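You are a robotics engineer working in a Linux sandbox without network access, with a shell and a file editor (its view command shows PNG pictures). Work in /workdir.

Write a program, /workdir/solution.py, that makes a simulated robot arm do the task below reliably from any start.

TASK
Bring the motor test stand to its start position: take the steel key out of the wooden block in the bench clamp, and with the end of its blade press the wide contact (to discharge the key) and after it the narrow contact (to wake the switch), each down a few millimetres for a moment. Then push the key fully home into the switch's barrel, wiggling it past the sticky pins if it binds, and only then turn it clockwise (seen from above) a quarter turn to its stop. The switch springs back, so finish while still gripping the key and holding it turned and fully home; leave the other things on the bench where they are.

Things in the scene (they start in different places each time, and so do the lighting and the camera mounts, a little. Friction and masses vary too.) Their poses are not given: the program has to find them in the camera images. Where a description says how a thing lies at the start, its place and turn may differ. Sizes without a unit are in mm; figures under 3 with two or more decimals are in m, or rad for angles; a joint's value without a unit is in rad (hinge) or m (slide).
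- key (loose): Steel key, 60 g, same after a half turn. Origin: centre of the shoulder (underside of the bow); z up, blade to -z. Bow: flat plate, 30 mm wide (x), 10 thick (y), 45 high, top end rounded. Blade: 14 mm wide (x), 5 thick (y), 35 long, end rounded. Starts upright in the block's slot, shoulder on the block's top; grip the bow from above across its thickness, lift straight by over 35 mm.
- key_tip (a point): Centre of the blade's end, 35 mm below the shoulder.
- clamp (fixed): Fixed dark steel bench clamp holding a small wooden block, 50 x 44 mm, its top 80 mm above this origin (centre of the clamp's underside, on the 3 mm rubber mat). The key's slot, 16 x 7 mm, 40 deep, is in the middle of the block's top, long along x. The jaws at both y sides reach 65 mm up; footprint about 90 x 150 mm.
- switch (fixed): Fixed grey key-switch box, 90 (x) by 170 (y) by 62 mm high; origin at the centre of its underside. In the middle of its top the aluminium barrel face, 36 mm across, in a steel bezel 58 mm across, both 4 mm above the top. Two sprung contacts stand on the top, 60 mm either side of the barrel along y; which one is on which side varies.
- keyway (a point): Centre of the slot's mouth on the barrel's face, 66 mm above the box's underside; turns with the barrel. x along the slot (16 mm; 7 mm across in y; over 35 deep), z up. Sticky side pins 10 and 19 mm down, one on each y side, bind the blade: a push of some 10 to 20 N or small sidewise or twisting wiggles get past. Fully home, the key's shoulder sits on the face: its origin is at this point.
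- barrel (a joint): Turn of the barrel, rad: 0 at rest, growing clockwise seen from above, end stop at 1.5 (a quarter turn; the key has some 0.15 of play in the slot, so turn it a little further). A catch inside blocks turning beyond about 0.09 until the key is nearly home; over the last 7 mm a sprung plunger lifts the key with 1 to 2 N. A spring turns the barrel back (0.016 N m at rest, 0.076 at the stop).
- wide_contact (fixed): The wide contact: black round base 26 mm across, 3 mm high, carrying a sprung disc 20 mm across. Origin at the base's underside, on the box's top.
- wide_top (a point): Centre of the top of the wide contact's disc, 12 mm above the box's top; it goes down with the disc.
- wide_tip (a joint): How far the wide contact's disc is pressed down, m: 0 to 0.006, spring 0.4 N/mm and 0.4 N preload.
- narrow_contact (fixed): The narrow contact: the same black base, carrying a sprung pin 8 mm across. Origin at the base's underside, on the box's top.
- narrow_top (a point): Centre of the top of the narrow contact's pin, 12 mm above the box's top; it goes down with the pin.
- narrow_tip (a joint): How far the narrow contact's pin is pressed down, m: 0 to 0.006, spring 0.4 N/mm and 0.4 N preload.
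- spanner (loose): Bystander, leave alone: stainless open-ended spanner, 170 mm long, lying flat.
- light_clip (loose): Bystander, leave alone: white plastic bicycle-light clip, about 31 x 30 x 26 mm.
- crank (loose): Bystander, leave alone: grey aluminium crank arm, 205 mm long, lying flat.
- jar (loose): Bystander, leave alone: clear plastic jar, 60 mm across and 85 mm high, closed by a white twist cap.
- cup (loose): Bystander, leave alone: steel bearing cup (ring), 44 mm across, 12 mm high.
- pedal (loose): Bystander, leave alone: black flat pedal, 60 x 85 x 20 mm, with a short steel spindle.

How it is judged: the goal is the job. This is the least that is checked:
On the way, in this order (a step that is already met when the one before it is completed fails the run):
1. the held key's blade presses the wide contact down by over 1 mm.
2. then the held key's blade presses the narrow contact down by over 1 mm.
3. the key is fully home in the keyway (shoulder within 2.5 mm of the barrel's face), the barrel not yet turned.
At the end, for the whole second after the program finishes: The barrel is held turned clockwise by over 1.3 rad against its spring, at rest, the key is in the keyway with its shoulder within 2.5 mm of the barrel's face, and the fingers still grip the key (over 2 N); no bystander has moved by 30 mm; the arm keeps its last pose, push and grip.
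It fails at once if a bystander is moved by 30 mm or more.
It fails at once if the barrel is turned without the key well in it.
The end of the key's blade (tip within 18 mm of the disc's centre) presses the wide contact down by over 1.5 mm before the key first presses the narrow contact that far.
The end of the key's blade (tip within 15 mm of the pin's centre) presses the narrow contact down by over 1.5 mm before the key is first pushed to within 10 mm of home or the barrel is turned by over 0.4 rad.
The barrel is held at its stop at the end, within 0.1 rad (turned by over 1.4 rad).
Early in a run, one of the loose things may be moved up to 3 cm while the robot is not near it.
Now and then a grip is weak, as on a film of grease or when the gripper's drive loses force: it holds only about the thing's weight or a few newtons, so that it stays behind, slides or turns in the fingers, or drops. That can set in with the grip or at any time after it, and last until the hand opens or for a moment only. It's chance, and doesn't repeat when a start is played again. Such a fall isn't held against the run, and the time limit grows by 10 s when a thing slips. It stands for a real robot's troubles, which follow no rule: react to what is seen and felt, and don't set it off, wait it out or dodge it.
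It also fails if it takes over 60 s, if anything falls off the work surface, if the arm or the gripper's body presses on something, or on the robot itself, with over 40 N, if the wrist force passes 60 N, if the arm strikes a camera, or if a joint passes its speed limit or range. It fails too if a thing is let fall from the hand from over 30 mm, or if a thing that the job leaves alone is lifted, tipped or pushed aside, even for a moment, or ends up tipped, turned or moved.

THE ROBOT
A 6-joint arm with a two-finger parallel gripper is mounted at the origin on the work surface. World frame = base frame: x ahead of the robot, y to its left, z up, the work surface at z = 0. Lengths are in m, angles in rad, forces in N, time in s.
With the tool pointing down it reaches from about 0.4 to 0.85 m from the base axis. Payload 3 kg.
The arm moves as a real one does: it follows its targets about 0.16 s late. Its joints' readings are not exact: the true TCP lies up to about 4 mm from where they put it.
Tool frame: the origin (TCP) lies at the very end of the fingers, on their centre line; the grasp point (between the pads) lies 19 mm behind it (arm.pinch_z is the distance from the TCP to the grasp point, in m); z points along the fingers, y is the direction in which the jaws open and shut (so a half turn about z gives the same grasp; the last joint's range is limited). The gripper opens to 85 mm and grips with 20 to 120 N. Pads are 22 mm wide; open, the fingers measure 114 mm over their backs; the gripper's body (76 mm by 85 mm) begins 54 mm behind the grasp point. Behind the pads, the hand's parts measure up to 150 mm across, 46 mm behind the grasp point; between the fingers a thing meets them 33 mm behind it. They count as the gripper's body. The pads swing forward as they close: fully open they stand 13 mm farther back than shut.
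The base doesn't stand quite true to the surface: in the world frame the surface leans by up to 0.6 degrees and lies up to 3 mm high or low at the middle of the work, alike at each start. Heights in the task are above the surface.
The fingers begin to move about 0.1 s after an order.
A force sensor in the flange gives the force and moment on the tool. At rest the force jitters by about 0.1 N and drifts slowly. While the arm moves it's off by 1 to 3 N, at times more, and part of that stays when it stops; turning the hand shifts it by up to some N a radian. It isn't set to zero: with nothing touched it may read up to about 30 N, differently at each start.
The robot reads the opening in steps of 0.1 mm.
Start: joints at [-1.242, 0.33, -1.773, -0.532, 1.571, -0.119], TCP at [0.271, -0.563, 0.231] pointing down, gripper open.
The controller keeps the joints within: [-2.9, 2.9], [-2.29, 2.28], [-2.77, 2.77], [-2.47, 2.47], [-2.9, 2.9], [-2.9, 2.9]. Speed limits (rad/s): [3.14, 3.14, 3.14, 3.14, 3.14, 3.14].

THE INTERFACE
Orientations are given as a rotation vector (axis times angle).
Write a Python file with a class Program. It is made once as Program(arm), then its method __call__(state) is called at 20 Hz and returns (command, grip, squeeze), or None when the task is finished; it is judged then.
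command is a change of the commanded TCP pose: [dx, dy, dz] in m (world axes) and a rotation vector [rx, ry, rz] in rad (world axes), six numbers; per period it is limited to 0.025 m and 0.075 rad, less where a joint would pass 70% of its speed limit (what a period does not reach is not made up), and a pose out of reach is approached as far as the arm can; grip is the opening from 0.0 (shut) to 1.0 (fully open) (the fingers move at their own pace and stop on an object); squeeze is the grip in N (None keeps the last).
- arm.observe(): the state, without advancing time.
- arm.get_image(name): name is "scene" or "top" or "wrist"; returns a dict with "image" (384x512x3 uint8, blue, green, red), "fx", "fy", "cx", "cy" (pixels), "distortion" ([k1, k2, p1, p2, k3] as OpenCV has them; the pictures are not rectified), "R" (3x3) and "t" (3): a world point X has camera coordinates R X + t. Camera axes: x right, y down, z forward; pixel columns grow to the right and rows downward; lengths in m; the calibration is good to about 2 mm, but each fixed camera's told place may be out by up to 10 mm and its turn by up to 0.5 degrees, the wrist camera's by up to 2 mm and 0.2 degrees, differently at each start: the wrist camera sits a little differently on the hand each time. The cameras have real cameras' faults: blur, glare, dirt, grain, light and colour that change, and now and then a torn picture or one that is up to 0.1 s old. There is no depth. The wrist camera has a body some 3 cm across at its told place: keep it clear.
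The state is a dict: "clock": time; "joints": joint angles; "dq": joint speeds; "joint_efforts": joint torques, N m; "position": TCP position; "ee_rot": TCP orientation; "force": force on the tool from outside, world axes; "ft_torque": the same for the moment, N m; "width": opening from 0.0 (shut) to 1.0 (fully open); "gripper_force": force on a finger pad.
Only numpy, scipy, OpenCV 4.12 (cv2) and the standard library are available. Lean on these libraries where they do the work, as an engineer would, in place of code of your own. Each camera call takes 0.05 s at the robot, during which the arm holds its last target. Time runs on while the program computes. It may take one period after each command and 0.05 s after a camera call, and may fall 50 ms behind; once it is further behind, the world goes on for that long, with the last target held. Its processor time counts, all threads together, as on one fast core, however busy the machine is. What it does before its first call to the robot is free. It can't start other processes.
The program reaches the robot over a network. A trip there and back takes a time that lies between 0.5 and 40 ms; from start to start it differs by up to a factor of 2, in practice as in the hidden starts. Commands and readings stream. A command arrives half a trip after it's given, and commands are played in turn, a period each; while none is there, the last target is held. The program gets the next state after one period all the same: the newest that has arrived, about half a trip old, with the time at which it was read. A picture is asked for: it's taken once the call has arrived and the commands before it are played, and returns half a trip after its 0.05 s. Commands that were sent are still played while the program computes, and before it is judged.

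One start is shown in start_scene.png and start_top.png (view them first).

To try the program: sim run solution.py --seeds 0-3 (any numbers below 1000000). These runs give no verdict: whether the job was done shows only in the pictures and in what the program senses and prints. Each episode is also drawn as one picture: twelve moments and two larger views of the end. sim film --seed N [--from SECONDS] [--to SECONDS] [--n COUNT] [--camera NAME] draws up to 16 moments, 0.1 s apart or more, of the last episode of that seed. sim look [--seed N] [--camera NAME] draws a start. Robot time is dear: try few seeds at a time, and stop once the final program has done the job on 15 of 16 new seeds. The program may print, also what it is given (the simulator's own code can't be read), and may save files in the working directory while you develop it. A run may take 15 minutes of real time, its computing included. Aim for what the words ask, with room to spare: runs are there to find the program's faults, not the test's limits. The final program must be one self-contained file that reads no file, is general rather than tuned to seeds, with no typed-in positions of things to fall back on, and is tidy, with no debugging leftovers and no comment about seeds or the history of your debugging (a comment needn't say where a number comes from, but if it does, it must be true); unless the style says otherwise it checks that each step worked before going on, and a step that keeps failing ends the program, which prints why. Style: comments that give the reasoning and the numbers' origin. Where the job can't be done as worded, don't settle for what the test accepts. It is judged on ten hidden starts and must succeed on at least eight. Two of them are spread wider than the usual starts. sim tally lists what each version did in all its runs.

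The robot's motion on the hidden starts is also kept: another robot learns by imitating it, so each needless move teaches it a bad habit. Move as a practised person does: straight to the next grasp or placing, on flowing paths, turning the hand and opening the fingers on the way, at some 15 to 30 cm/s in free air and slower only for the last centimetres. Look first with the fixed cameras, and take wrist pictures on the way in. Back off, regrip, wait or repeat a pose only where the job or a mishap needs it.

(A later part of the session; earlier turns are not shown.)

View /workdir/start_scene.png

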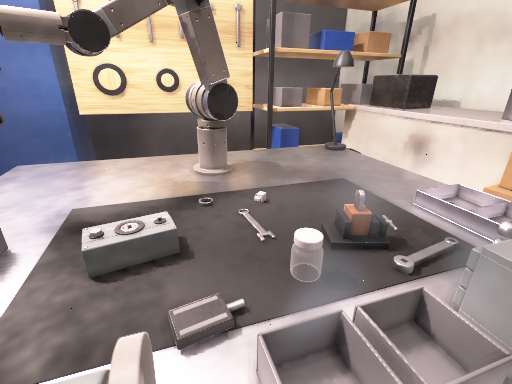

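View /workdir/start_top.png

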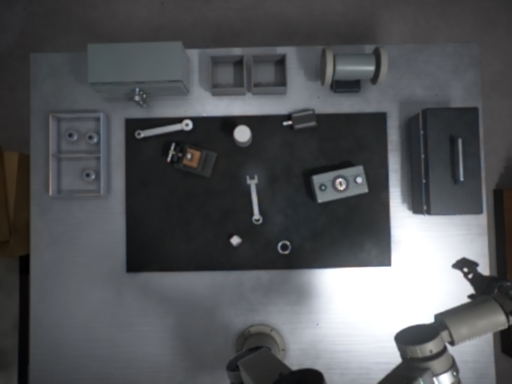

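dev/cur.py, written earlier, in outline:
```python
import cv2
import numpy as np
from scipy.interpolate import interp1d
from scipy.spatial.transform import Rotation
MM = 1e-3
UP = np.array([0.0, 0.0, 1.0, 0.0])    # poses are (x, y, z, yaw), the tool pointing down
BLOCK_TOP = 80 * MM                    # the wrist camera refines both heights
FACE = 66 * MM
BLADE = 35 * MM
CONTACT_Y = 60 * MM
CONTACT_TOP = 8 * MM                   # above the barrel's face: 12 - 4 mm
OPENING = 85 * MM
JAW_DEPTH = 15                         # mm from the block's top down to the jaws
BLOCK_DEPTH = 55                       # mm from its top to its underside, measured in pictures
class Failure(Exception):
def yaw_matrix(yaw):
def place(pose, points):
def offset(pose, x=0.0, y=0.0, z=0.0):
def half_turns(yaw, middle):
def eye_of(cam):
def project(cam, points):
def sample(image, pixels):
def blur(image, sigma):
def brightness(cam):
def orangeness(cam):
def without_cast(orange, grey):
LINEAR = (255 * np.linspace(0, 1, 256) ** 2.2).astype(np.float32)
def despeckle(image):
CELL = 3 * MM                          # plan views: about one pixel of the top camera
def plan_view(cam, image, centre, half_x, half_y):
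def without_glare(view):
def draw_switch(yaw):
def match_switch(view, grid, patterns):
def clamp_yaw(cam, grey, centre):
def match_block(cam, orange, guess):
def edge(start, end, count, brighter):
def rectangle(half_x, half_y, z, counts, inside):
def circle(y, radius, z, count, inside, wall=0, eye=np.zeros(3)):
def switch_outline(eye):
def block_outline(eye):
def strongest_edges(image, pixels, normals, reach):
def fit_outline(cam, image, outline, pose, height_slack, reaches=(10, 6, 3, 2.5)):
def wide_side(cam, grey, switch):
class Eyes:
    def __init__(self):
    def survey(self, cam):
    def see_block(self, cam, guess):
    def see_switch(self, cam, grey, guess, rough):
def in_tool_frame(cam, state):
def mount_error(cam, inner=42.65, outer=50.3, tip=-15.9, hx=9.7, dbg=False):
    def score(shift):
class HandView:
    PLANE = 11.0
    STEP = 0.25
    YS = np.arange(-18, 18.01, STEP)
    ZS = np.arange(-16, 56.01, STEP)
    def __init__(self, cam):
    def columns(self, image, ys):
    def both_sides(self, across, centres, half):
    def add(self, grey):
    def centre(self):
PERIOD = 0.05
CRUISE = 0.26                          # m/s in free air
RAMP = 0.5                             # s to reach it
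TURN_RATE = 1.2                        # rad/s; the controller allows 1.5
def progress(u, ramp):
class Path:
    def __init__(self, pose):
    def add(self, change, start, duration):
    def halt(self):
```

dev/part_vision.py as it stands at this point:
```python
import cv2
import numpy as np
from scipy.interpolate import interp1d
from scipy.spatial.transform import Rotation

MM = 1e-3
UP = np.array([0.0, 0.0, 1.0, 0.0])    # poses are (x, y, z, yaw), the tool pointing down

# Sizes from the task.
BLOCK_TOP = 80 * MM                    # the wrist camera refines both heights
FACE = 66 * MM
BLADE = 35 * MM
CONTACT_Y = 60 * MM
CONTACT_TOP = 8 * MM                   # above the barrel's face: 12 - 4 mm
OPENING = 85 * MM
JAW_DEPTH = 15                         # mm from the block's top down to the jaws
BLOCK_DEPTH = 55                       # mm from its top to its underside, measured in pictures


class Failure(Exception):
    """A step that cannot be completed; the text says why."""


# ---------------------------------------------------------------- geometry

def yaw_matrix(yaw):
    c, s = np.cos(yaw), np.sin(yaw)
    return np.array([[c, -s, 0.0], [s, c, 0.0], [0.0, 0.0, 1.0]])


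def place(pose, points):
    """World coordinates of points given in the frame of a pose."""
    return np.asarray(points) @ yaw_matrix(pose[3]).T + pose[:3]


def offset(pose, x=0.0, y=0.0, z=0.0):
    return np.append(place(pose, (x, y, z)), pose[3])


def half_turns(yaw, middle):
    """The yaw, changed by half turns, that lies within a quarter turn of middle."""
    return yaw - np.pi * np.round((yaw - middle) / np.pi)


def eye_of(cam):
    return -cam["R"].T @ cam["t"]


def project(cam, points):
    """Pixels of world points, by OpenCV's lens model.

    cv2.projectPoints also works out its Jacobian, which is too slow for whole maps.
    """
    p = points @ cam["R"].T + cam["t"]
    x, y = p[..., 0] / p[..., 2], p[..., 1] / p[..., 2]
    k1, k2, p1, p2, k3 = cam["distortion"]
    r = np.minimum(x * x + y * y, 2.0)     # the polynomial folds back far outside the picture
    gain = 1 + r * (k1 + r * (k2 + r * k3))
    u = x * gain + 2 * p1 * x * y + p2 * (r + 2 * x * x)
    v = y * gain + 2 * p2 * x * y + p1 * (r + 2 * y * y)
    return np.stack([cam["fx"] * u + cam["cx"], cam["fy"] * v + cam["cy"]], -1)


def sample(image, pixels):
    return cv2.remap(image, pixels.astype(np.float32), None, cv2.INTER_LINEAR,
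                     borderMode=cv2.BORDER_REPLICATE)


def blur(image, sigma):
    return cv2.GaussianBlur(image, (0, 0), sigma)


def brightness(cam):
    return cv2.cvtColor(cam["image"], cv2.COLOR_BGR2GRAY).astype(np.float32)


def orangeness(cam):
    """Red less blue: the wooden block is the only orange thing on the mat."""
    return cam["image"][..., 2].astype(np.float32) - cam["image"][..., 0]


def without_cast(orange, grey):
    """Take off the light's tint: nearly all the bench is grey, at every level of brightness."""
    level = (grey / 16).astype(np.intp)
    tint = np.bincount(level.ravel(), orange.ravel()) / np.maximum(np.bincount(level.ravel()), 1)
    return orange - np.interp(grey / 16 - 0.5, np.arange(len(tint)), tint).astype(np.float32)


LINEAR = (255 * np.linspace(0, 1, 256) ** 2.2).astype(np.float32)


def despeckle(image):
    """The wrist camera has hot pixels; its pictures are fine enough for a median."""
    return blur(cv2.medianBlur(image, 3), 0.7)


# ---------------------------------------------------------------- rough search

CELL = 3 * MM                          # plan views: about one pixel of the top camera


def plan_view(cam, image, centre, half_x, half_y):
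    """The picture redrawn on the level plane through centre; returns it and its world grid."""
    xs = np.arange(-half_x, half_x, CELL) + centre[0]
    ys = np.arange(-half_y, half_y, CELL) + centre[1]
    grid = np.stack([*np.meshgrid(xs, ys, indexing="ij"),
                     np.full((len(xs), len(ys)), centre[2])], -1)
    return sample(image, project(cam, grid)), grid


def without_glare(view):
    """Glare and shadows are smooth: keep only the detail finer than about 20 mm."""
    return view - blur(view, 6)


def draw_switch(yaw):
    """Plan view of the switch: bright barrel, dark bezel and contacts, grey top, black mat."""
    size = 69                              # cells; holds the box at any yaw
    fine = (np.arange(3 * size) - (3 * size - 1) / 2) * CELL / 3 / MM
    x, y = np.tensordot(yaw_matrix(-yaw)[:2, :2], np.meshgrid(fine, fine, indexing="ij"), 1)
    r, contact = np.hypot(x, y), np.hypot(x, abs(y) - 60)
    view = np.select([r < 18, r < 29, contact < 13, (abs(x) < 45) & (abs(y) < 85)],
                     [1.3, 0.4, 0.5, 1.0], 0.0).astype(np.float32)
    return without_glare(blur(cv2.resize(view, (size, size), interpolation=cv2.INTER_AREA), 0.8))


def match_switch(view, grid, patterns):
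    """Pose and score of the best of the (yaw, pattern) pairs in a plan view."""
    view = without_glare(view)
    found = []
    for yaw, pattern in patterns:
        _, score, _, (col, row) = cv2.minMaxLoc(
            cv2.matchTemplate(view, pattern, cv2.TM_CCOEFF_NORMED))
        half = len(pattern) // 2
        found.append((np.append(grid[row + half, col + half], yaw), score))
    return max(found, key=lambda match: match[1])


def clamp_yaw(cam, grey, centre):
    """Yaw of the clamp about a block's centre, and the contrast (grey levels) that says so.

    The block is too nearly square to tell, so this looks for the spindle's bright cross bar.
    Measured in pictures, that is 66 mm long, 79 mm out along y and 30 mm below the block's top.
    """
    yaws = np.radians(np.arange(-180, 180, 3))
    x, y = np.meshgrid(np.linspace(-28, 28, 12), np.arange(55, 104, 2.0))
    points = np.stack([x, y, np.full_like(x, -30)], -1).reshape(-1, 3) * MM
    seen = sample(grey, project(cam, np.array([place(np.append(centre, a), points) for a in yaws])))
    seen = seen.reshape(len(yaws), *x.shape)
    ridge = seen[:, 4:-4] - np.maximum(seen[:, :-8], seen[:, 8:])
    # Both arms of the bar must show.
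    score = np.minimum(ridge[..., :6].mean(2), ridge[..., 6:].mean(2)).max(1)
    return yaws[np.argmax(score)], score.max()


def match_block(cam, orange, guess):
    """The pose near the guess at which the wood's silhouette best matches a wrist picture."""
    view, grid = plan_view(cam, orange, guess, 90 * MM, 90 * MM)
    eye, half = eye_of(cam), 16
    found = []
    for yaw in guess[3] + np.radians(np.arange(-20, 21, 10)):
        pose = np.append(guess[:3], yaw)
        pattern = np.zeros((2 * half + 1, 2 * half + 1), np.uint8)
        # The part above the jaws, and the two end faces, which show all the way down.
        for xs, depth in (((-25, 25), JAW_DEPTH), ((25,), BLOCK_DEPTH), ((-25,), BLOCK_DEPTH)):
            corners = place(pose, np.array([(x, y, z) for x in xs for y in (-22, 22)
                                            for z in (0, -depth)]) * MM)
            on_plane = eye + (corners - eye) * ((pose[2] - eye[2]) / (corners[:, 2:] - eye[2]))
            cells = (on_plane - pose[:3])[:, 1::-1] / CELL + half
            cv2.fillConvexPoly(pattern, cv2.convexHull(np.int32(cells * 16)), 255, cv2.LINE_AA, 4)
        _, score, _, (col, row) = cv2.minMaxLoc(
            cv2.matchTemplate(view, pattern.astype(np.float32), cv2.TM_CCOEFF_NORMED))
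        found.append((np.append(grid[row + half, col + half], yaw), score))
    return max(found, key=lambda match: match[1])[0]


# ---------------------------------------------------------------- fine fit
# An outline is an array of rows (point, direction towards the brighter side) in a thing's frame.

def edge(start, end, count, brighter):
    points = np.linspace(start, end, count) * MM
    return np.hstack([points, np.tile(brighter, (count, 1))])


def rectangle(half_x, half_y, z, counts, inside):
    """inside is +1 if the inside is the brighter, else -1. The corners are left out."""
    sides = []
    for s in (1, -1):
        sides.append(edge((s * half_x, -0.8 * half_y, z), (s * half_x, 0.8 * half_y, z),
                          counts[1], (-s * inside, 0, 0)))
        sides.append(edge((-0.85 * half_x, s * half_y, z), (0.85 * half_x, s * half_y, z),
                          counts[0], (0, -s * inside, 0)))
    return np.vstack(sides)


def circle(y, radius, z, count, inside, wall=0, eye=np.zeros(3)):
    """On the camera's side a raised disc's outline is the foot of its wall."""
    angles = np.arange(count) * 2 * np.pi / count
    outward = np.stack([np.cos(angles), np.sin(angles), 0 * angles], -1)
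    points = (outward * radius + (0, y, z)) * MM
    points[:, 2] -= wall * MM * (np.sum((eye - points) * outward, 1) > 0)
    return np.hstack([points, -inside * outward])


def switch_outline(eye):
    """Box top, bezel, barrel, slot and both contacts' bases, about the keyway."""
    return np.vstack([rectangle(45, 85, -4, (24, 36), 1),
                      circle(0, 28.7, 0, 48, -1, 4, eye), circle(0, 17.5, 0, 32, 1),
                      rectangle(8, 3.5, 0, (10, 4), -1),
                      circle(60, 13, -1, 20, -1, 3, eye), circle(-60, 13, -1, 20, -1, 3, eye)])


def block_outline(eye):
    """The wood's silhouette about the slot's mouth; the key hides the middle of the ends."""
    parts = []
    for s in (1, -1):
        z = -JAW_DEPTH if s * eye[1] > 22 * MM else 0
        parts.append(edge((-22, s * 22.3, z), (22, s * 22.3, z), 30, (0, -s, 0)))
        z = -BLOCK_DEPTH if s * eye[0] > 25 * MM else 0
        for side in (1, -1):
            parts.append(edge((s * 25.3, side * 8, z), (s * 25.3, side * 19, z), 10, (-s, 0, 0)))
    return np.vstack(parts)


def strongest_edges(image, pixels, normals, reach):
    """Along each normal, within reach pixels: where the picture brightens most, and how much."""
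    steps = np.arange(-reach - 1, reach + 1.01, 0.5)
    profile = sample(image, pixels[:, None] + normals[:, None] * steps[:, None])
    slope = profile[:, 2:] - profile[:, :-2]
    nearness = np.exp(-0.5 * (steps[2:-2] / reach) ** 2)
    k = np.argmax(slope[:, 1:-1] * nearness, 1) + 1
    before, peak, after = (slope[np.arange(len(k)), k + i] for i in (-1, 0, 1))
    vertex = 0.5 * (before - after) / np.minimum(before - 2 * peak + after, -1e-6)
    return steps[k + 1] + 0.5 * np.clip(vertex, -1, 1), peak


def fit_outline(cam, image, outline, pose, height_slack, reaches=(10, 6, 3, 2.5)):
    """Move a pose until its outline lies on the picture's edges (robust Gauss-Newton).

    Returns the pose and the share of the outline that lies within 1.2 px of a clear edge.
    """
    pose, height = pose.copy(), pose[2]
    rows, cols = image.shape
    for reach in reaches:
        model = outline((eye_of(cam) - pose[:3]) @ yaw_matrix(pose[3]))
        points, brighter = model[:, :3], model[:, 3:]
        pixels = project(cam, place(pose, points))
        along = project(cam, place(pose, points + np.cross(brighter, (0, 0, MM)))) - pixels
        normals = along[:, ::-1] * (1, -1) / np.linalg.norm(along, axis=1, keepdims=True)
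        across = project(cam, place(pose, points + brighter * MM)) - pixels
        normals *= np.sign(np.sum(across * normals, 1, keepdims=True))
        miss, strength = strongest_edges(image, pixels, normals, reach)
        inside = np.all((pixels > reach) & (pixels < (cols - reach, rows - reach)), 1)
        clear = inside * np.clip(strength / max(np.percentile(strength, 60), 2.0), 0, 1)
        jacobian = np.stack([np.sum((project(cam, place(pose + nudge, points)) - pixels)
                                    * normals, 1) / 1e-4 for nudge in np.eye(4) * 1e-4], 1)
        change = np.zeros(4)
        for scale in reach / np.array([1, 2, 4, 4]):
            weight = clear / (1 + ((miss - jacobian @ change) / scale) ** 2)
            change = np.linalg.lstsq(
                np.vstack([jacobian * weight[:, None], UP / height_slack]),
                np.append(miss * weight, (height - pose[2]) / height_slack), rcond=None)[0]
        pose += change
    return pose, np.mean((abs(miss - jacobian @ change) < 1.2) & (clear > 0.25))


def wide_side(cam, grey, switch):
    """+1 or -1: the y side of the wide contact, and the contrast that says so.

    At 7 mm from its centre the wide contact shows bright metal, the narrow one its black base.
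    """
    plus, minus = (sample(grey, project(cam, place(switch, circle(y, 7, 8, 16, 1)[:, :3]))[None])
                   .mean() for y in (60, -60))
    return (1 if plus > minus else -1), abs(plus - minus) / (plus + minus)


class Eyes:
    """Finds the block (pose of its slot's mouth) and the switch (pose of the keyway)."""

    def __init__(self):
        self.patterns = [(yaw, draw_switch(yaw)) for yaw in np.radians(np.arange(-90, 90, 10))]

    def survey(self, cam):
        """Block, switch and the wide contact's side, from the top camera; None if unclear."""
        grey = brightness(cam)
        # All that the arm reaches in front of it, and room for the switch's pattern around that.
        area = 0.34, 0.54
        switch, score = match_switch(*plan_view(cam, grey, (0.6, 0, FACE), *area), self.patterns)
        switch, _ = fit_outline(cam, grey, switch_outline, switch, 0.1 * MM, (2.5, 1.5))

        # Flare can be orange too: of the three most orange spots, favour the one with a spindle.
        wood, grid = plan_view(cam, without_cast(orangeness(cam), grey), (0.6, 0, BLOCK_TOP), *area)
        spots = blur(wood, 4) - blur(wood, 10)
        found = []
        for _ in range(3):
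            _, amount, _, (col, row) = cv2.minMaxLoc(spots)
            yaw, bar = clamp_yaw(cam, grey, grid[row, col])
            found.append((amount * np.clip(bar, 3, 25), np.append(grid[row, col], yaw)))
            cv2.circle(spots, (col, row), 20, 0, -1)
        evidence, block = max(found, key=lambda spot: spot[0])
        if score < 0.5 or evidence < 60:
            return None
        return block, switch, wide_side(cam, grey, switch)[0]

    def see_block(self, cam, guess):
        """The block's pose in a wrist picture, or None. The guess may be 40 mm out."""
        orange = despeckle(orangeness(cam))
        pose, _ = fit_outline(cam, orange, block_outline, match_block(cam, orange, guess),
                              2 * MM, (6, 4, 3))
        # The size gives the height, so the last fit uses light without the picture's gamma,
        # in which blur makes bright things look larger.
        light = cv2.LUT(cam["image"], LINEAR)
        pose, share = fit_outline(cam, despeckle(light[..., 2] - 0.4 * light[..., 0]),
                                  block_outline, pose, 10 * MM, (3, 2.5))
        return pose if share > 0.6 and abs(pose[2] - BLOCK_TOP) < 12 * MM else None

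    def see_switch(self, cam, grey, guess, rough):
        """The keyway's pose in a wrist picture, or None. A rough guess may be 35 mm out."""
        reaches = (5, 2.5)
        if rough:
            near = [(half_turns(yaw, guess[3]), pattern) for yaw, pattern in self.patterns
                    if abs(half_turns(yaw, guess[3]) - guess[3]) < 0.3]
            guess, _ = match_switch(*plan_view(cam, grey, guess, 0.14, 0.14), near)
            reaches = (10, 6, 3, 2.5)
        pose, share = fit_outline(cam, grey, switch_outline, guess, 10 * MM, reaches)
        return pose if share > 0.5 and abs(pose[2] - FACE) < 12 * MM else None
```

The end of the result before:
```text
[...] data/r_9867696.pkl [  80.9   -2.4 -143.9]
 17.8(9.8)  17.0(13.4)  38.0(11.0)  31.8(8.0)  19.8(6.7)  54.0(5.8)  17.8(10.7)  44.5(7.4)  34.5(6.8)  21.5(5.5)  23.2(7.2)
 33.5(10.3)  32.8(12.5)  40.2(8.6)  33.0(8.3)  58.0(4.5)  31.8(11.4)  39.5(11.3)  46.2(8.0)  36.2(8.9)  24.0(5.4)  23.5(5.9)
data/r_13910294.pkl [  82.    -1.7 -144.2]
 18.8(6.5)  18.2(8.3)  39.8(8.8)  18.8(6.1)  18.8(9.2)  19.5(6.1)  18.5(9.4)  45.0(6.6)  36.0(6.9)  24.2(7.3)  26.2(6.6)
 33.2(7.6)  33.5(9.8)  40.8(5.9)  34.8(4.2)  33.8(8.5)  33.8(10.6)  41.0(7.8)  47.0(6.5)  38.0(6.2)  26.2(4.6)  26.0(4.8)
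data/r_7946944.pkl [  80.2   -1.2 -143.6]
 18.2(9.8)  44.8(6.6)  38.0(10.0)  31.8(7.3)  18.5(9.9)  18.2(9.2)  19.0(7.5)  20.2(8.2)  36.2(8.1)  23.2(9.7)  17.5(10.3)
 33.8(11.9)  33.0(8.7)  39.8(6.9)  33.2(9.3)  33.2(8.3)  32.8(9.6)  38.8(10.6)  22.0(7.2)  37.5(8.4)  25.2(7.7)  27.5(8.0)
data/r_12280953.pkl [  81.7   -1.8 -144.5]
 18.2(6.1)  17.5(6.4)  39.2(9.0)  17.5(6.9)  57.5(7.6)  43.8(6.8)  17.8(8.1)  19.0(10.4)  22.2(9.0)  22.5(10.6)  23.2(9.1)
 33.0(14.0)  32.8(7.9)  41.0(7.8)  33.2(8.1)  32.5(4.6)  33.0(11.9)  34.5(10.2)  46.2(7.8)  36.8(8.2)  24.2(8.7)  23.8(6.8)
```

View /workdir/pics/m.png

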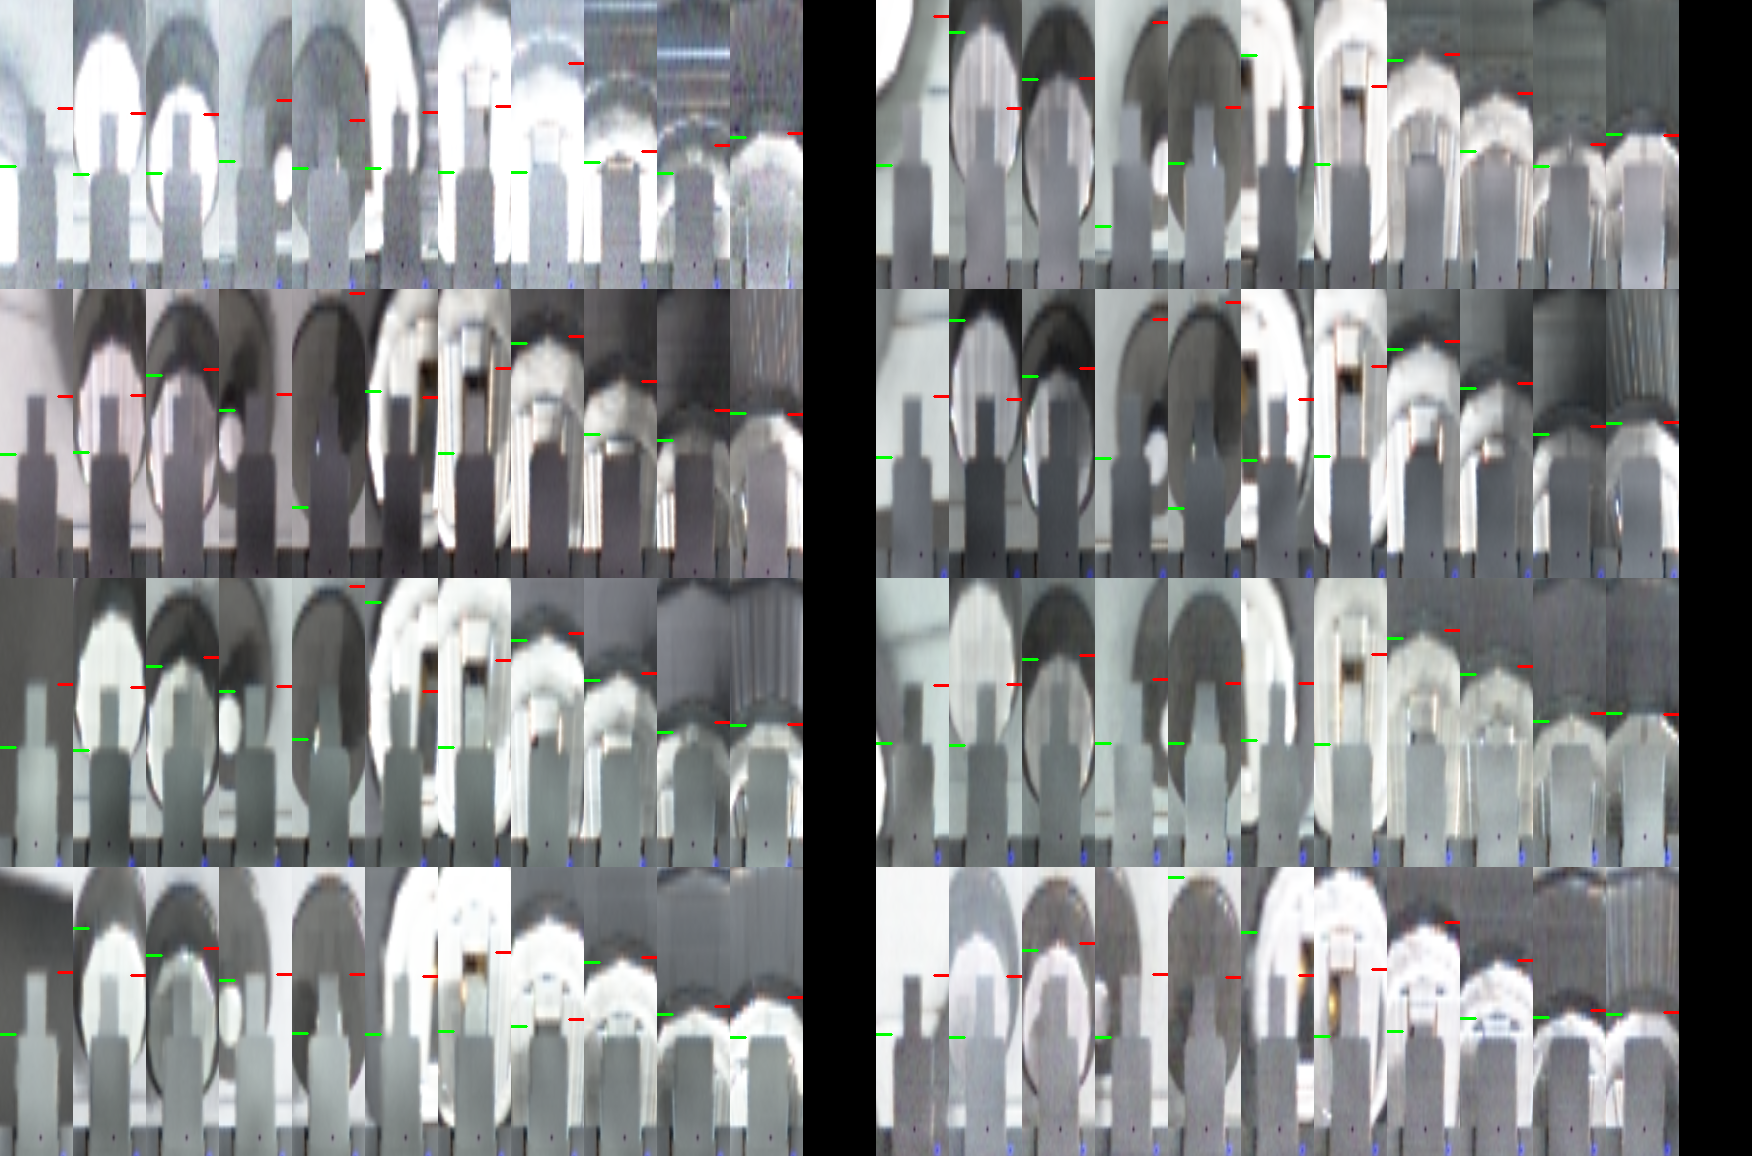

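```bash
cd /workdir; cat > dev/t12.py <<'E'
import sys,pickle,glob,time,os; sys.path.insert(0,'dev')
from cur import *
np.set_printoptions(precision=1,suppress=True,linewidth=220)
YS=np.arange(-8,8.01,.25); ZS=np.arange(-8,66.01,.25)
def measure(view):
    view=view.astype(np.float32)
    across=cv2.GaussianBlur(np.gradient(view,axis=1),(0,0),1,sigmaY=4)
    along=cv2.GaussianBlur(np.gradient(view,axis=0),(0,0),1.5,sigmaY=2.5)*2.2
    across,along=(np.linalg.norm(g,axis=2) for g in (across,along))
    noise=np.median(across[:40,abs(YS)<3])+.4
    across,along=(np.log1p((g/(2*noise))**2) for g in (across,along))
    def outline(half,start):
        near=abs(abs(YS)-half)<.6
        sides=(across[:,near&(YS<0)].max(1)+across[:,near&(YS>0)].max(1))/2
        inner=(abs(YS)<half-1.4)
        clutter=np.maximum(across,along)[:,inner].mean(1)
        end=along[:,(abs(YS)<half-.5)&(abs(YS)>(2.7 if half>3 else -1))].mean(1)
        run=np.cumsum((np.minimum(sides,2)*.5-np.roll(clutter,8)*1.5-.15)*(ZS>start))*.25
        return run+end*2
    sh=outline(4.85,-6); s=ZS[sh.argmax()]
    tip=outline(2.3,s+5)-1e3*(ZS<s+4)
    return sh,tip
rows=[]
for f in sorted(glob.glob(sys.argv[1]),key=os.path.getmtime):
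    log,ims=pickle.load(open(f,'rb')); 
    if ims[0]['name']=='wrist': cam=in_tool_frame(ims[0],log[0][0]); e=mount_error(cam); cam['t']=cam['t']+cam['R']@e
    else:
        c=[c for c in ims if c['tag']=='grasp'][-1]; cam=in_tool_frame(c,c['st']); H=HandView(cam)
        for c in ims[6:]: H.add(despeckle(brightness(c)))
        cam['t']=cam['t']+cam['R']@(0,H.centre*MM,0)
    y,z=np.meshgrid(YS,ZS); px=project(cam,np.stack([0*y+11,y,z],-1)*MM); o=[];p=[];row=[];S=[]
    for c in ims:
        if c['tag'].startswith(('grasp','lift','carry','hop','line','insert','turn')):
            im=sample(cv2.medianBlur(c['image'],3),px); sh,tip=measure(im); S.append((sh,tip))
            cv2.line(im,(0,int(sh.argmax())),(15,int(sh.argmax())),(0,255,0),2);cv2.line(im,(50,int(tip.argmax())),(73,int(tip.argmax())),(0,0,255),2); row.append(im[::-1])
    m=np.median([ZS[s.argmax()] for s,t in S]); near=abs(ZS-m)<2
    print(f);print(*['%5.1f(%+5.1f)'%(ZS[s.argmax()],s[near].max()-s[~near&(abs(ZS-m)>3.5)].max()) for s,t in S]);print(*['%5.1f       '%ZS[t.argmax()] for s,t in S]); rows.append(np.hstack((row+[row[0]*0]*13)[:14]))
rows+= [rows[0]*0]*(len(rows)%2)
cv2.imwrite('pics/m.png',np.vstack([np.hstack(rows[i:i+2]) for i in range(0,len(rows),2)]))
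E
python3 dev/t12.py 'data/r_*';python3 dev/t12.py 'data/old/r_*'
```

View /workdir/pics/m.png

```text
data/r_3478968.pkl
 22.0( -0.0)  16.5( +9.3)  16.5( +4.2)  18.2( +3.7)  18.2( +7.4)  17.0( +8.3)  17.0( +7.9)  18.2( +5.7)  19.0( +7.5)  17.0( +5.7)  -4.5( -4.6)
 32.8         31.5         31.5         33.2         30.0         31.8         33.5         43.0         23.0         22.0          3.2       
data/r_8892717.pkl
 19.0( +8.9)  19.2( +5.3)  19.5( +2.8)  18.8( +4.4)  19.8( +8.9)  18.5(+12.7)  18.0( +6.8)   9.0( -2.5)  10.2( -7.2)  18.8( +5.1)  19.2( +8.7)
 35.0         32.8         33.2         33.2         32.8         32.5         32.8         13.0         15.2         23.8         26.0       
data/r_4297370.pkl
 18.8(+11.8)  18.5( +9.9)  19.0( +5.6)  18.5( +8.1)  19.0( +3.3)  18.8( +7.6)  18.5( +9.0)  19.8(+10.9)  17.8( +4.5)  18.8( +7.6)  20.2( +4.4)
 32.8         33.0         33.5         33.5         58.2         32.8         33.2         23.8         22.0         23.8         28.0       
data/r_14159139.pkl
 18.0(+11.0)  18.0(+11.9)  18.0( +7.6)  18.0( +4.2)  19.2( +1.2)  17.2(+10.8)  18.0(+10.1)  18.0( +7.5)  17.0( +4.1)  17.8( +7.4)   7.0( -0.4)
 32.2         32.0         32.2         47.8         52.2         32.0         33.0         22.0         21.2         22.8         18.2       
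data/r_9867696.pkl
 17.8( +7.9)  17.0(+10.9)  17.8( +5.9)  17.8( +8.5)  18.0( +8.0)  17.2( +7.5)  17.2( +9.2)  17.2( +4.1)  16.8( +5.2)  17.2( +3.4)  17.2( +3.8)
 32.8         32.0         31.8         32.8         57.5         31.5         32.5         21.8         20.8         23.0         23.0       
data/r_13910294.pkl
 18.5( +5.8)  18.5(+11.2)  18.8( +8.1)  18.5( +7.2)  19.0( +4.8)  18.8(+10.2)  18.2( +6.9)  19.2( +6.3)  18.2( +0.3)  18.5( +6.4)  25.8( -2.7)
 33.0         33.0         33.8         33.5         24.2         33.0         33.0         23.2         23.2         24.5         30.8       
data/r_7946944.pkl
 18.0(+10.2)  17.5( +8.4)  18.0( +9.8)  18.2( +4.4)  18.5( +7.5)  18.0( +4.0)  18.2( +7.7)  18.8( +6.4)  17.2(+10.0)  17.5(+13.8)  17.2(+11.5)
 32.8         31.8         32.8         33.0         32.2         32.2         32.8         22.8         23.5         23.5         26.5       
data/r_12280953.pkl
 17.5(+11.6)  17.5( +8.5)  17.8( +6.7)  17.5(+10.1)  18.0( +5.7)  17.5(+12.2)  17.5( +8.1)  18.2( +8.9)  16.8( +9.2)  17.5(+12.2)  17.2(+11.1)
 32.2         32.5         32.5         32.8         32.8         32.8         34.5         22.2         20.8         23.2         22.8       
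data/old/r_215455386.pkl
 19.8( +4.4)  -4.5( -1.4)  18.8( +7.7)  19.5( +8.4)   1.2( -0.7)  19.8( +8.3)  20.0( +4.9)  20.0( +6.6)  19.5( +6.0)  20.8( +8.8)  19.0( +7.6)  19.5(+10.3)  19.5( +8.2)
 24.2         -0.5         32.8         33.5          6.0         34.0         34.8         33.5         33.8         24.8         23.0         25.8         23.5       
data/old/r_215455383.pkl
 -8.0(-55.4)  20.0( +4.0)  20.8( +7.8)  19.8( +9.4)  20.0( +7.5)  20.0( +2.6)  20.2( +5.5)  20.0(+10.8)  20.0( +6.8)  20.5( +9.9)  19.8( +6.4)  19.5(+13.0)  19.8(+12.8)
 20.0         24.0         35.5         34.0         34.2         35.2         35.2         34.0         34.2         30.5         23.8         24.5         24.8       
data/old/r_14135543.pkl
 12.5( -1.9)  13.5( -1.0)  19.5( +6.2)  18.0( +9.0)  18.0( +6.7)  18.8( +6.3)  19.0( +4.9)  18.2( +8.2)  18.2( +7.3)  19.2( +6.0)  19.2( +6.9)  19.8( +2.1)
 17.5         18.0         33.5         32.2         33.0         34.0         33.5         32.5         35.5         24.2         23.2         24.0       
data/old/r_9486657.pkl
 16.5( +1.2)  -3.8( -2.1)  18.5(+11.3)  18.5(+10.3)   1.8( -1.0)  18.8( +8.8)  19.2( +0.2)  19.0( +4.5)  18.5( +9.3)  19.5( +7.4)  18.0( +6.1)  18.8( +6.8)
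 20.5          0.2         33.2         33.2          6.8         34.0         24.2         33.0         33.8         23.5         22.8         23.8       
data/old/r_472923.pkl
 -2.8( -1.3)  13.8( -2.0)  17.0( +8.2)  17.5( +7.9)  17.2( +2.4)  17.5( +7.9)  17.8(+10.1)  16.8(+12.9)  17.2( +9.5)  18.2( +8.1)  22.2( -1.5)  17.0(+11.5)
  2.2         21.0         32.0         32.0         32.5         32.0         24.0         31.8         31.8         22.2         26.2         24.0       
data/old/r_10236903.pkl
 -7.0(-30.6)  21.2( +8.5)  21.2( +9.2)  21.0(+10.3)  21.2( +7.3)  21.5(+10.2)  21.8( +8.6)  21.2(+12.5)  20.8( +6.9)  22.2(+10.1)  20.2( +7.7)  21.0(+13.0)  21.0(+12.5)
 21.0         25.2         34.8         35.2         35.5         36.8         37.0         35.0         35.5         26.2         25.2         27.2         26.0       
data/old/r_9522872.pkl
 17.0( +0.3)  20.0( +0.0)  20.0( +2.2)  19.8(+11.7)  19.8(+10.2)  20.0( +9.6)  20.8( +8.3)  19.8(+10.1)  19.8(+10.0)  20.0( +9.6)  19.8( +7.8)  19.8(+10.3)  19.8( +8.2)
 21.0         25.0         66.0         33.2         33.8         34.5         58.5         33.0         34.2         24.0         25.0         24.5         28.0       
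data/old/r_15480483.pkl
 -6.0(-11.5)  17.8( +7.2)  66.0(-12.7)  17.5( +9.5)  17.8( +2.9)  18.5( +5.1)  18.2( +6.6)  18.0( +6.1)  17.2( +5.8)  19.2( +3.6)  17.2( +7.7)  17.2(+10.2)  16.5(+10.0)
 17.0         22.8         18.2         32.0         32.5         51.5         56.2         32.8         33.5         23.2         21.2         22.2         21.0
```

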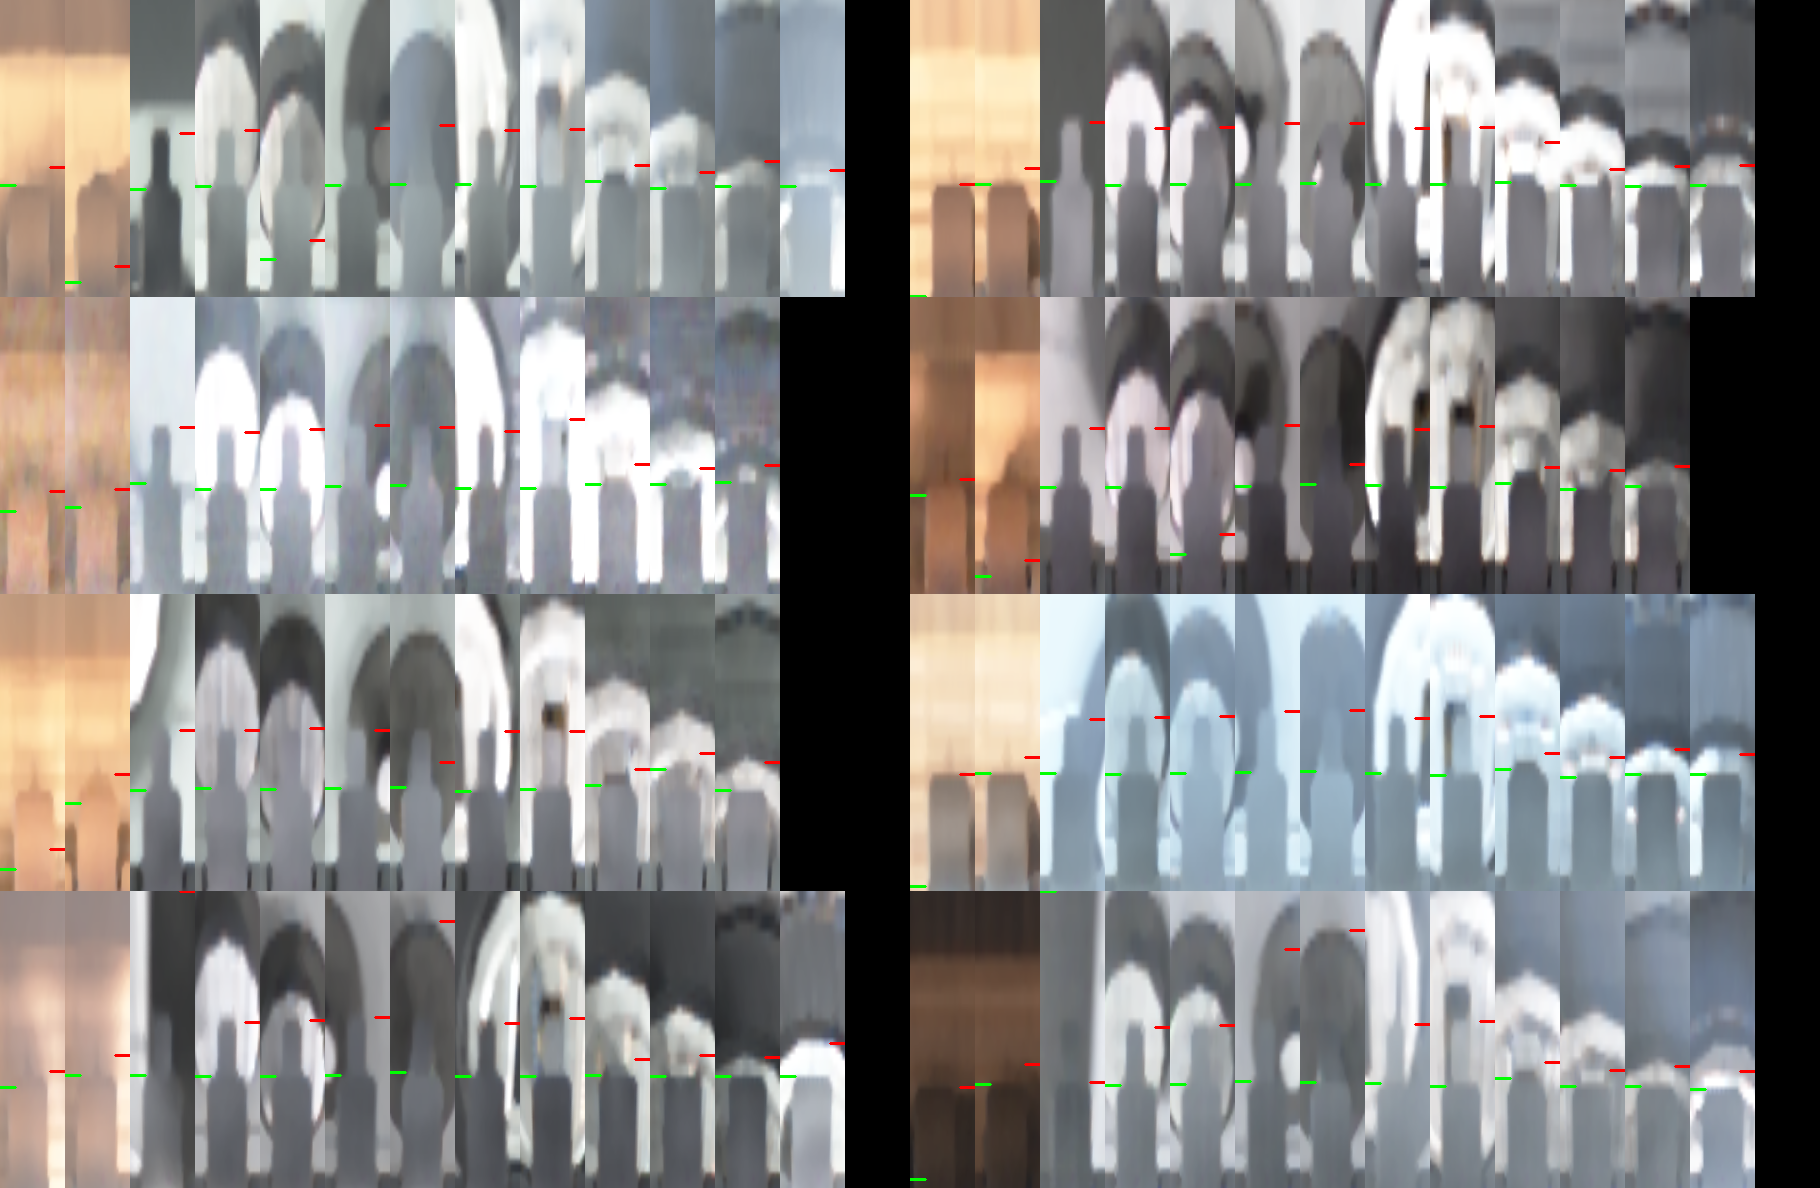

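```bash
cd /workdir; cat > dev/part_hand.py <<'E'


# ---------------------------------------------------------------- the hand in its own camera
# Lengths in this part are mm in the tool's frame, in which z points along the fingers.

def in_tool_frame(cam, state):
    """The wrist camera's told pose relative to the tool. The arm must be at rest."""
    tool = Rotation.from_rotvec(state["ee_rot"]).as_matrix()
    return dict(cam, R=cam["R"] @ tool, t=cam["R"] @ state["position"] + cam["t"])


def mount_correction(cam):
    """What to add to the wrist camera's t so that the fully open pads are where it sees them.

    The told place is out by up to 2 mm. The key has only 1 mm of play in the keyway, and
    gripped 2 mm off the wrist's axis it drags on the barrel with over 60 N in the turn.
    """
    front, inner, outer, tip = 9.5, 42.65, 50.3, -15.9     # the pads' box, measured in pictures
    edges = (((8, inner, tip), (-7, inner, tip)),
             ((-front, inner, tip - 4), (-front, inner, tip - 30)),
             ((front, inner + 0.5, tip), (front, outer - 0.5, tip)),
             ((front, outer, tip - 1), (front, outer, tip - 8)))
    image = despeckle(brightness(cam))
    steps = np.arange(-9, 9.01, 0.25)
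    evidence = []
    for side in (1, -1):
        for start, end in edges:
            points = np.linspace(start, end, 20) * (1, side, 1) * MM
            pixels = project(cam, points)
            normal = (pixels[-1] - pixels[0])[::-1] * (1, -1)
            normal /= np.linalg.norm(normal)
            profile = sample(image, pixels[:, None] + normal * steps[:, None]).mean(0)
            pixels_per_mm = [np.mean((project(cam, points + nudge) - pixels) @ normal)
                             for nudge in np.eye(3) * MM]
            # Either polarity counts, and the root lets a faint edge on the mat count too.
            evidence.append((pixels_per_mm, np.sqrt(abs(np.gradient(profile)))))
    shift = np.zeros(3)
    for span in (3.5, 0.5):
        trials = shift + np.stack(np.meshgrid(*[np.linspace(-span, span, 21)] * 3), -1).reshape(-1, 3)
        scores = sum(np.interp(trials @ scale, steps, strength) for scale, strength in evidence)
        shift = trials[np.argmax(scores - 0.05 * trials[:, 2] ** 2)]
    return cam["R"] @ shift * MM


class KeyView:
    """Watches the held key's silhouette, redrawn on an upright plane in front of the pads.

    A 'row' is the z at which a line of sight meets that plane. The shoulder's row moves by
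    about 1 mm for each mm that the key slides, and by 0.7 mm for each 0.01 rad that it swings.
    """

    PLANE = 11.0
    STEP = 0.25
    YS = np.arange(-8, 8.01, STEP)
    ROWS = np.arange(-8, 62.01, STEP)
    # The corners (x, z from the shoulder's centre) that make the silhouette, measured in pictures.
    CORNERS = np.array([(14.6, 0.0), (6.2, 35.0)])

    def __init__(self, cam):
        y, z = np.meshgrid(self.YS, self.ROWS)
        self.pixels = project(cam, np.stack([np.full_like(y, self.PLANE), y, z], -1) * MM)
        self.eye = eye_of(cam) / MM

    def rows(self, corners):
        ex, _, ez = self.eye
        return ez + (corners[:, 1] - ez) * (ex - self.PLANE) / (ex - corners[:, 0])

    def corners(self, key, slide=0.0, swing=0.0):
        """The corners of a key held at key (m) that then slid out and swung about the pads."""
        pivot = np.array([0.0, -19.0])
        corners = self.CORNERS + (key[0] / MM, -key[2] / MM + slide) - pivot
        return corners @ yaw_matrix(swing)[:2, :2] + pivot

    def outline_scores(self, across, along, half, blind, start):
        """For each row: how well a plain strip of this half width runs from start and ends there."""
        rim = abs(abs(self.YS) - half) < 0.6
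        sides = (across[:, rim & (self.YS < 0)].max(1) + across[:, rim & (self.YS > 0)].max(1)) / 2
        clutter = np.maximum(across, along)[:, abs(self.YS) < half - 1.4].mean(1)
        # Clutter is counted 2 mm late, so that the end itself does not count as clutter.
        gain = 0.5 * np.minimum(sides, 2) - 1.5 * np.roll(clutter, 8) - 0.15
        end = along[:, (abs(self.YS) < half - 0.5) & (abs(self.YS) >= blind)].mean(1)
        scores = np.cumsum(gain * (self.ROWS > start)) * self.STEP + 2 * end
        return np.where(self.ROWS > start, scores, -np.inf), end

    def moved(self, cam, key):
        """None unless the key has clearly moved; then the rows of its shoulder and blade's end."""
        view = sample(cv2.medianBlur(cam["image"], 3), self.pixels).astype(np.float32)
        across = cv2.GaussianBlur(np.gradient(view, axis=1), (0, 0), 1, sigmaY=4)
        along = cv2.GaussianBlur(np.gradient(view, axis=0), (0, 0), 1.5, sigmaY=2.5)
        # The steel shades gradually along z, which is no edge; the view is stretched 2.2 times in z.
        along = 2.2 * (along - median_filter(along, (41, 1, 1)))
        across, along = (np.linalg.norm(slope, axis=2) for slope in (across, along))
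        noise = np.median(across[:40, abs(self.YS) < 3]) + 0.4
        across, along = (np.log1p((slope / (2 * noise)) ** 2) for slope in (across, along))

        scores, end = self.outline_scores(across, along, 4.85, 2.7, -6)
        best = np.argmax(scores)
        expected = abs(self.ROWS - self.rows(self.corners(key))[0]) < 2.5
        self.dbg = (self.ROWS[best], round(self.rows(self.corners(key))[0],1), round(scores[best] - scores[expected].max(),1), round(end[best],1))
        if scores[best] < scores[expected].max() + 3 or end[best] < 0.8:
            return None
        blade, _ = self.outline_scores(across, along, 2.3, 0, self.ROWS[best] + 4)
        return np.array([self.ROWS[best], self.ROWS[np.argmax(blade)]])

    def after_sliding(self, key, rows):
        """The key's new place in the hand if it only slid, as it must in a slot."""
        slide = least_squares(lambda s: self.rows(self.corners(key, s[0]))[0] - rows[0], [0.0]).x[0]
        return key - (0, 0, slide * MM)

    def after_swinging(self, key, rows):
        """The place of an upright key with its blade's end where this one's now is."""
        def misfit(motion):
            # The blade's end is the harder to see; the last term prefers a small swing.
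            return [*((self.rows(self.corners(key, *motion)) - rows) * (1, 0.5)), 8 * motion[1]]
        motion = least_squares(misfit, [0.0, 0.0], loss="soft_l1", x_scale=(1, 0.01)).x
        dx, dz = (self.corners(key, *motion) - self.corners(key))[1] * MM
        return key + (dx, 0, -dz)
E
python3 - <<'E'
s=open('/workdir/dev/part_vision.py').read()
s=s.replace("from scipy.interpolate import interp1d\n","from scipy.ndimage import median_filter\nfrom scipy.optimize import least_squares\n")
s=s.replace('''    """A step that cannot be completed; the text says why."""
''','''    """A step that cannot be completed; the text says why."""


class Slipped(Exception):
    """The key is no longer held as it was gripped, and must be gripped anew."""
''')
open('/workdir/dev/part_vision.py','w').write(s)
E
cat dev/part_vision.py dev/part_hand.py > dev/cur.py
cat > dev/t12.py <<'E'
import sys,pickle,glob,time,os; sys.path.insert(0,'dev')
from cur import *
np.set_printoptions(precision=1,suppress=True,linewidth=220)
for f in sorted(glob.glob(sys.argv[1]),key=os.path.getmtime):
    log,ims=pickle.load(open(f,'rb')); 
    cam=in_tool_frame(ims[0],log[0][0]); cam['t']=cam['t']+mount_correction(cam); V=KeyView(cam); o=[];p=[];q=[]
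    key=np.array([-.4,0,-10.8])*MM
    for c in ims:
        if c['tag'].startswith(('lift','carry','hop','line','insert','turn','seat','enter')):
            t=time.process_time(); r=V.moved(c,key); dt=time.process_time()-t; o.append('%5.1f(%4.1f,%3.1f)'%(V.dbg[0],V.dbg[2],V.dbg[3]))
            p.append(int(V.moved(c,key+(0,0,.005)) is not None)); q.append(int(V.moved(c,key-(0,0,.005)) is not None))
    print(f,V.dbg[1],round(dt,3),p,q);print(*o)
E
python3 dev/t12.py 'data/r_*'
```

```text
data/r_3478968.pkl 23.5 0.021 [1, 1, 1, 1, 1, 0, 1, 0, 1, 1, 0] [0, 1, 1, 0, 1, 1, 1, 1, 1, 1, 0]
 22.2( 0.2,1.2)  16.8( 0.0,3.9)  16.8( 0.0,3.0)  18.5( 0.0,1.0)  18.2( 0.0,2.5)  17.0( 0.0,2.7)  17.2( 0.0,3.0)  18.8( 0.0,1.0)  19.2( 0.0,4.6)  17.2( 0.0,2.3)  18.0( 0.0,1.8)
data/r_8892717.pkl 23.6 0.021 [1, 1, 1, 1, 1, 1, 1, 0, 1, 1, 1] [1, 0, 0, 1, 1, 1, 1, 1, 0, 1, 1]
 18.8( 0.0,2.8)  19.0( 0.0,1.7)  19.0( 0.0,1.4)  18.8( 0.0,3.0)  19.5( 0.0,3.2)  18.5( 0.0,5.7)  18.2( 0.0,4.0)  19.0( 0.0,1.2)  21.0( 0.0,4.1)  18.2( 0.0,5.1)  19.0( 0.0,3.2)
data/r_4297370.pkl 23.7 0.022 [1, 1, 1, 1, 1, 1, 1, 1, 1, 1, 1] [1, 1, 1, 1, 0, 1, 1, 1, 1, 1, 0]
 18.8( 0.0,5.4)  18.8( 0.0,4.2)  19.0( 0.0,2.3)  18.8( 0.0,3.2)  19.0( 0.0,1.9)  19.2( 0.0,2.8)  18.5( 0.0,3.7)  19.8( 0.0,4.5)  17.8( 0.0,2.1)  18.5( 0.0,3.4)  20.5( 0.0,2.0)
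data/r_14159139.pkl 23.5 0.022 [1, 1, 1, 1, 1, 1, 1, 1, 0, 1, 1] [1, 1, 1, 0, 1, 1, 1, 1, 1, 1, 1]
 18.0( 0.0,4.8)  17.8( 0.0,4.7)  18.0( 0.0,2.5)  17.8( 0.0,3.0)  19.2( 0.0,2.0)  17.2( 0.0,4.8)  17.8( 0.0,4.0)  17.8( 0.0,2.6)  16.8( 0.0,2.7)  17.8( 0.0,3.3)  17.8( 0.0,4.5)
data/r_9867696.pkl 23.5 0.021 [1, 1, 1, 1, 1, 0, 1, 1, 0, 0, 1] [1, 1, 1, 1, 1, 1, 1, 1, 1, 1, 1]
 17.5( 0.0,3.2)  17.0( 0.0,4.2)  17.5( 0.0,1.7)  17.5( 0.0,2.7)  17.5( 0.0,3.2)  17.0( 0.0,2.6)  17.2( 0.0,3.5)  17.0( 0.0,2.7)  16.2( 0.0,3.0)  16.8( 0.0,2.8)  17.2( 0.0,5.7)
data/r_13910294.pkl 23.4 0.022 [1, 1, 1, 1, 1, 1, 1, 1, 1, 1, 1] [1, 1, 1, 1, 1, 1, 1, 1, 1, 1, 0]
 18.0( 0.0,3.1)  18.0( 0.0,4.0)  18.2( 0.0,2.5)  18.0( 0.0,3.5)  18.5( 0.0,2.3)  18.2( 0.0,3.4)  18.0( 0.0,3.8)  18.8( 0.0,1.8)  17.5( 0.0,2.9)  18.0( 0.0,4.5)  25.0( 3.4,4.3)
data/r_7946944.pkl 23.5 0.021 [1, 1, 1, 1, 1, 1, 1, 1, 1, 1, 1] [1, 1, 1, 1, 1, 1, 1, 1, 1, 1, 1]
 17.8( 0.0,4.5)  17.5( 0.0,5.4)  17.8( 0.0,3.5)  18.0( 0.0,1.9)  18.2( 0.0,2.4)  18.0( 0.0,3.6)  18.2( 0.0,2.5)  18.5( 0.0,2.6)  17.2( 0.0,4.2)  17.5( 0.0,6.7)  17.0( 0.0,5.8)
data/r_12280953.pkl 23.4 0.021 [1, 1, 1, 1, 1, 1, 1, 1, 0, 1, 1] [1, 1, 1, 1, 1, 1, 1, 1, 1, 1, 1]
 17.2( 0.0,5.2)  17.5( 0.0,3.2)  17.5( 0.0,2.3)  17.5( 0.0,4.1)  17.8( 0.0,2.2)  17.5( 0.0,5.2)  17.2( 0.0,3.6)  17.5( 0.0,2.2)  16.5( 0.0,3.5)  17.2( 0.0,5.3)  17.0( 0.0,5.5)
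```

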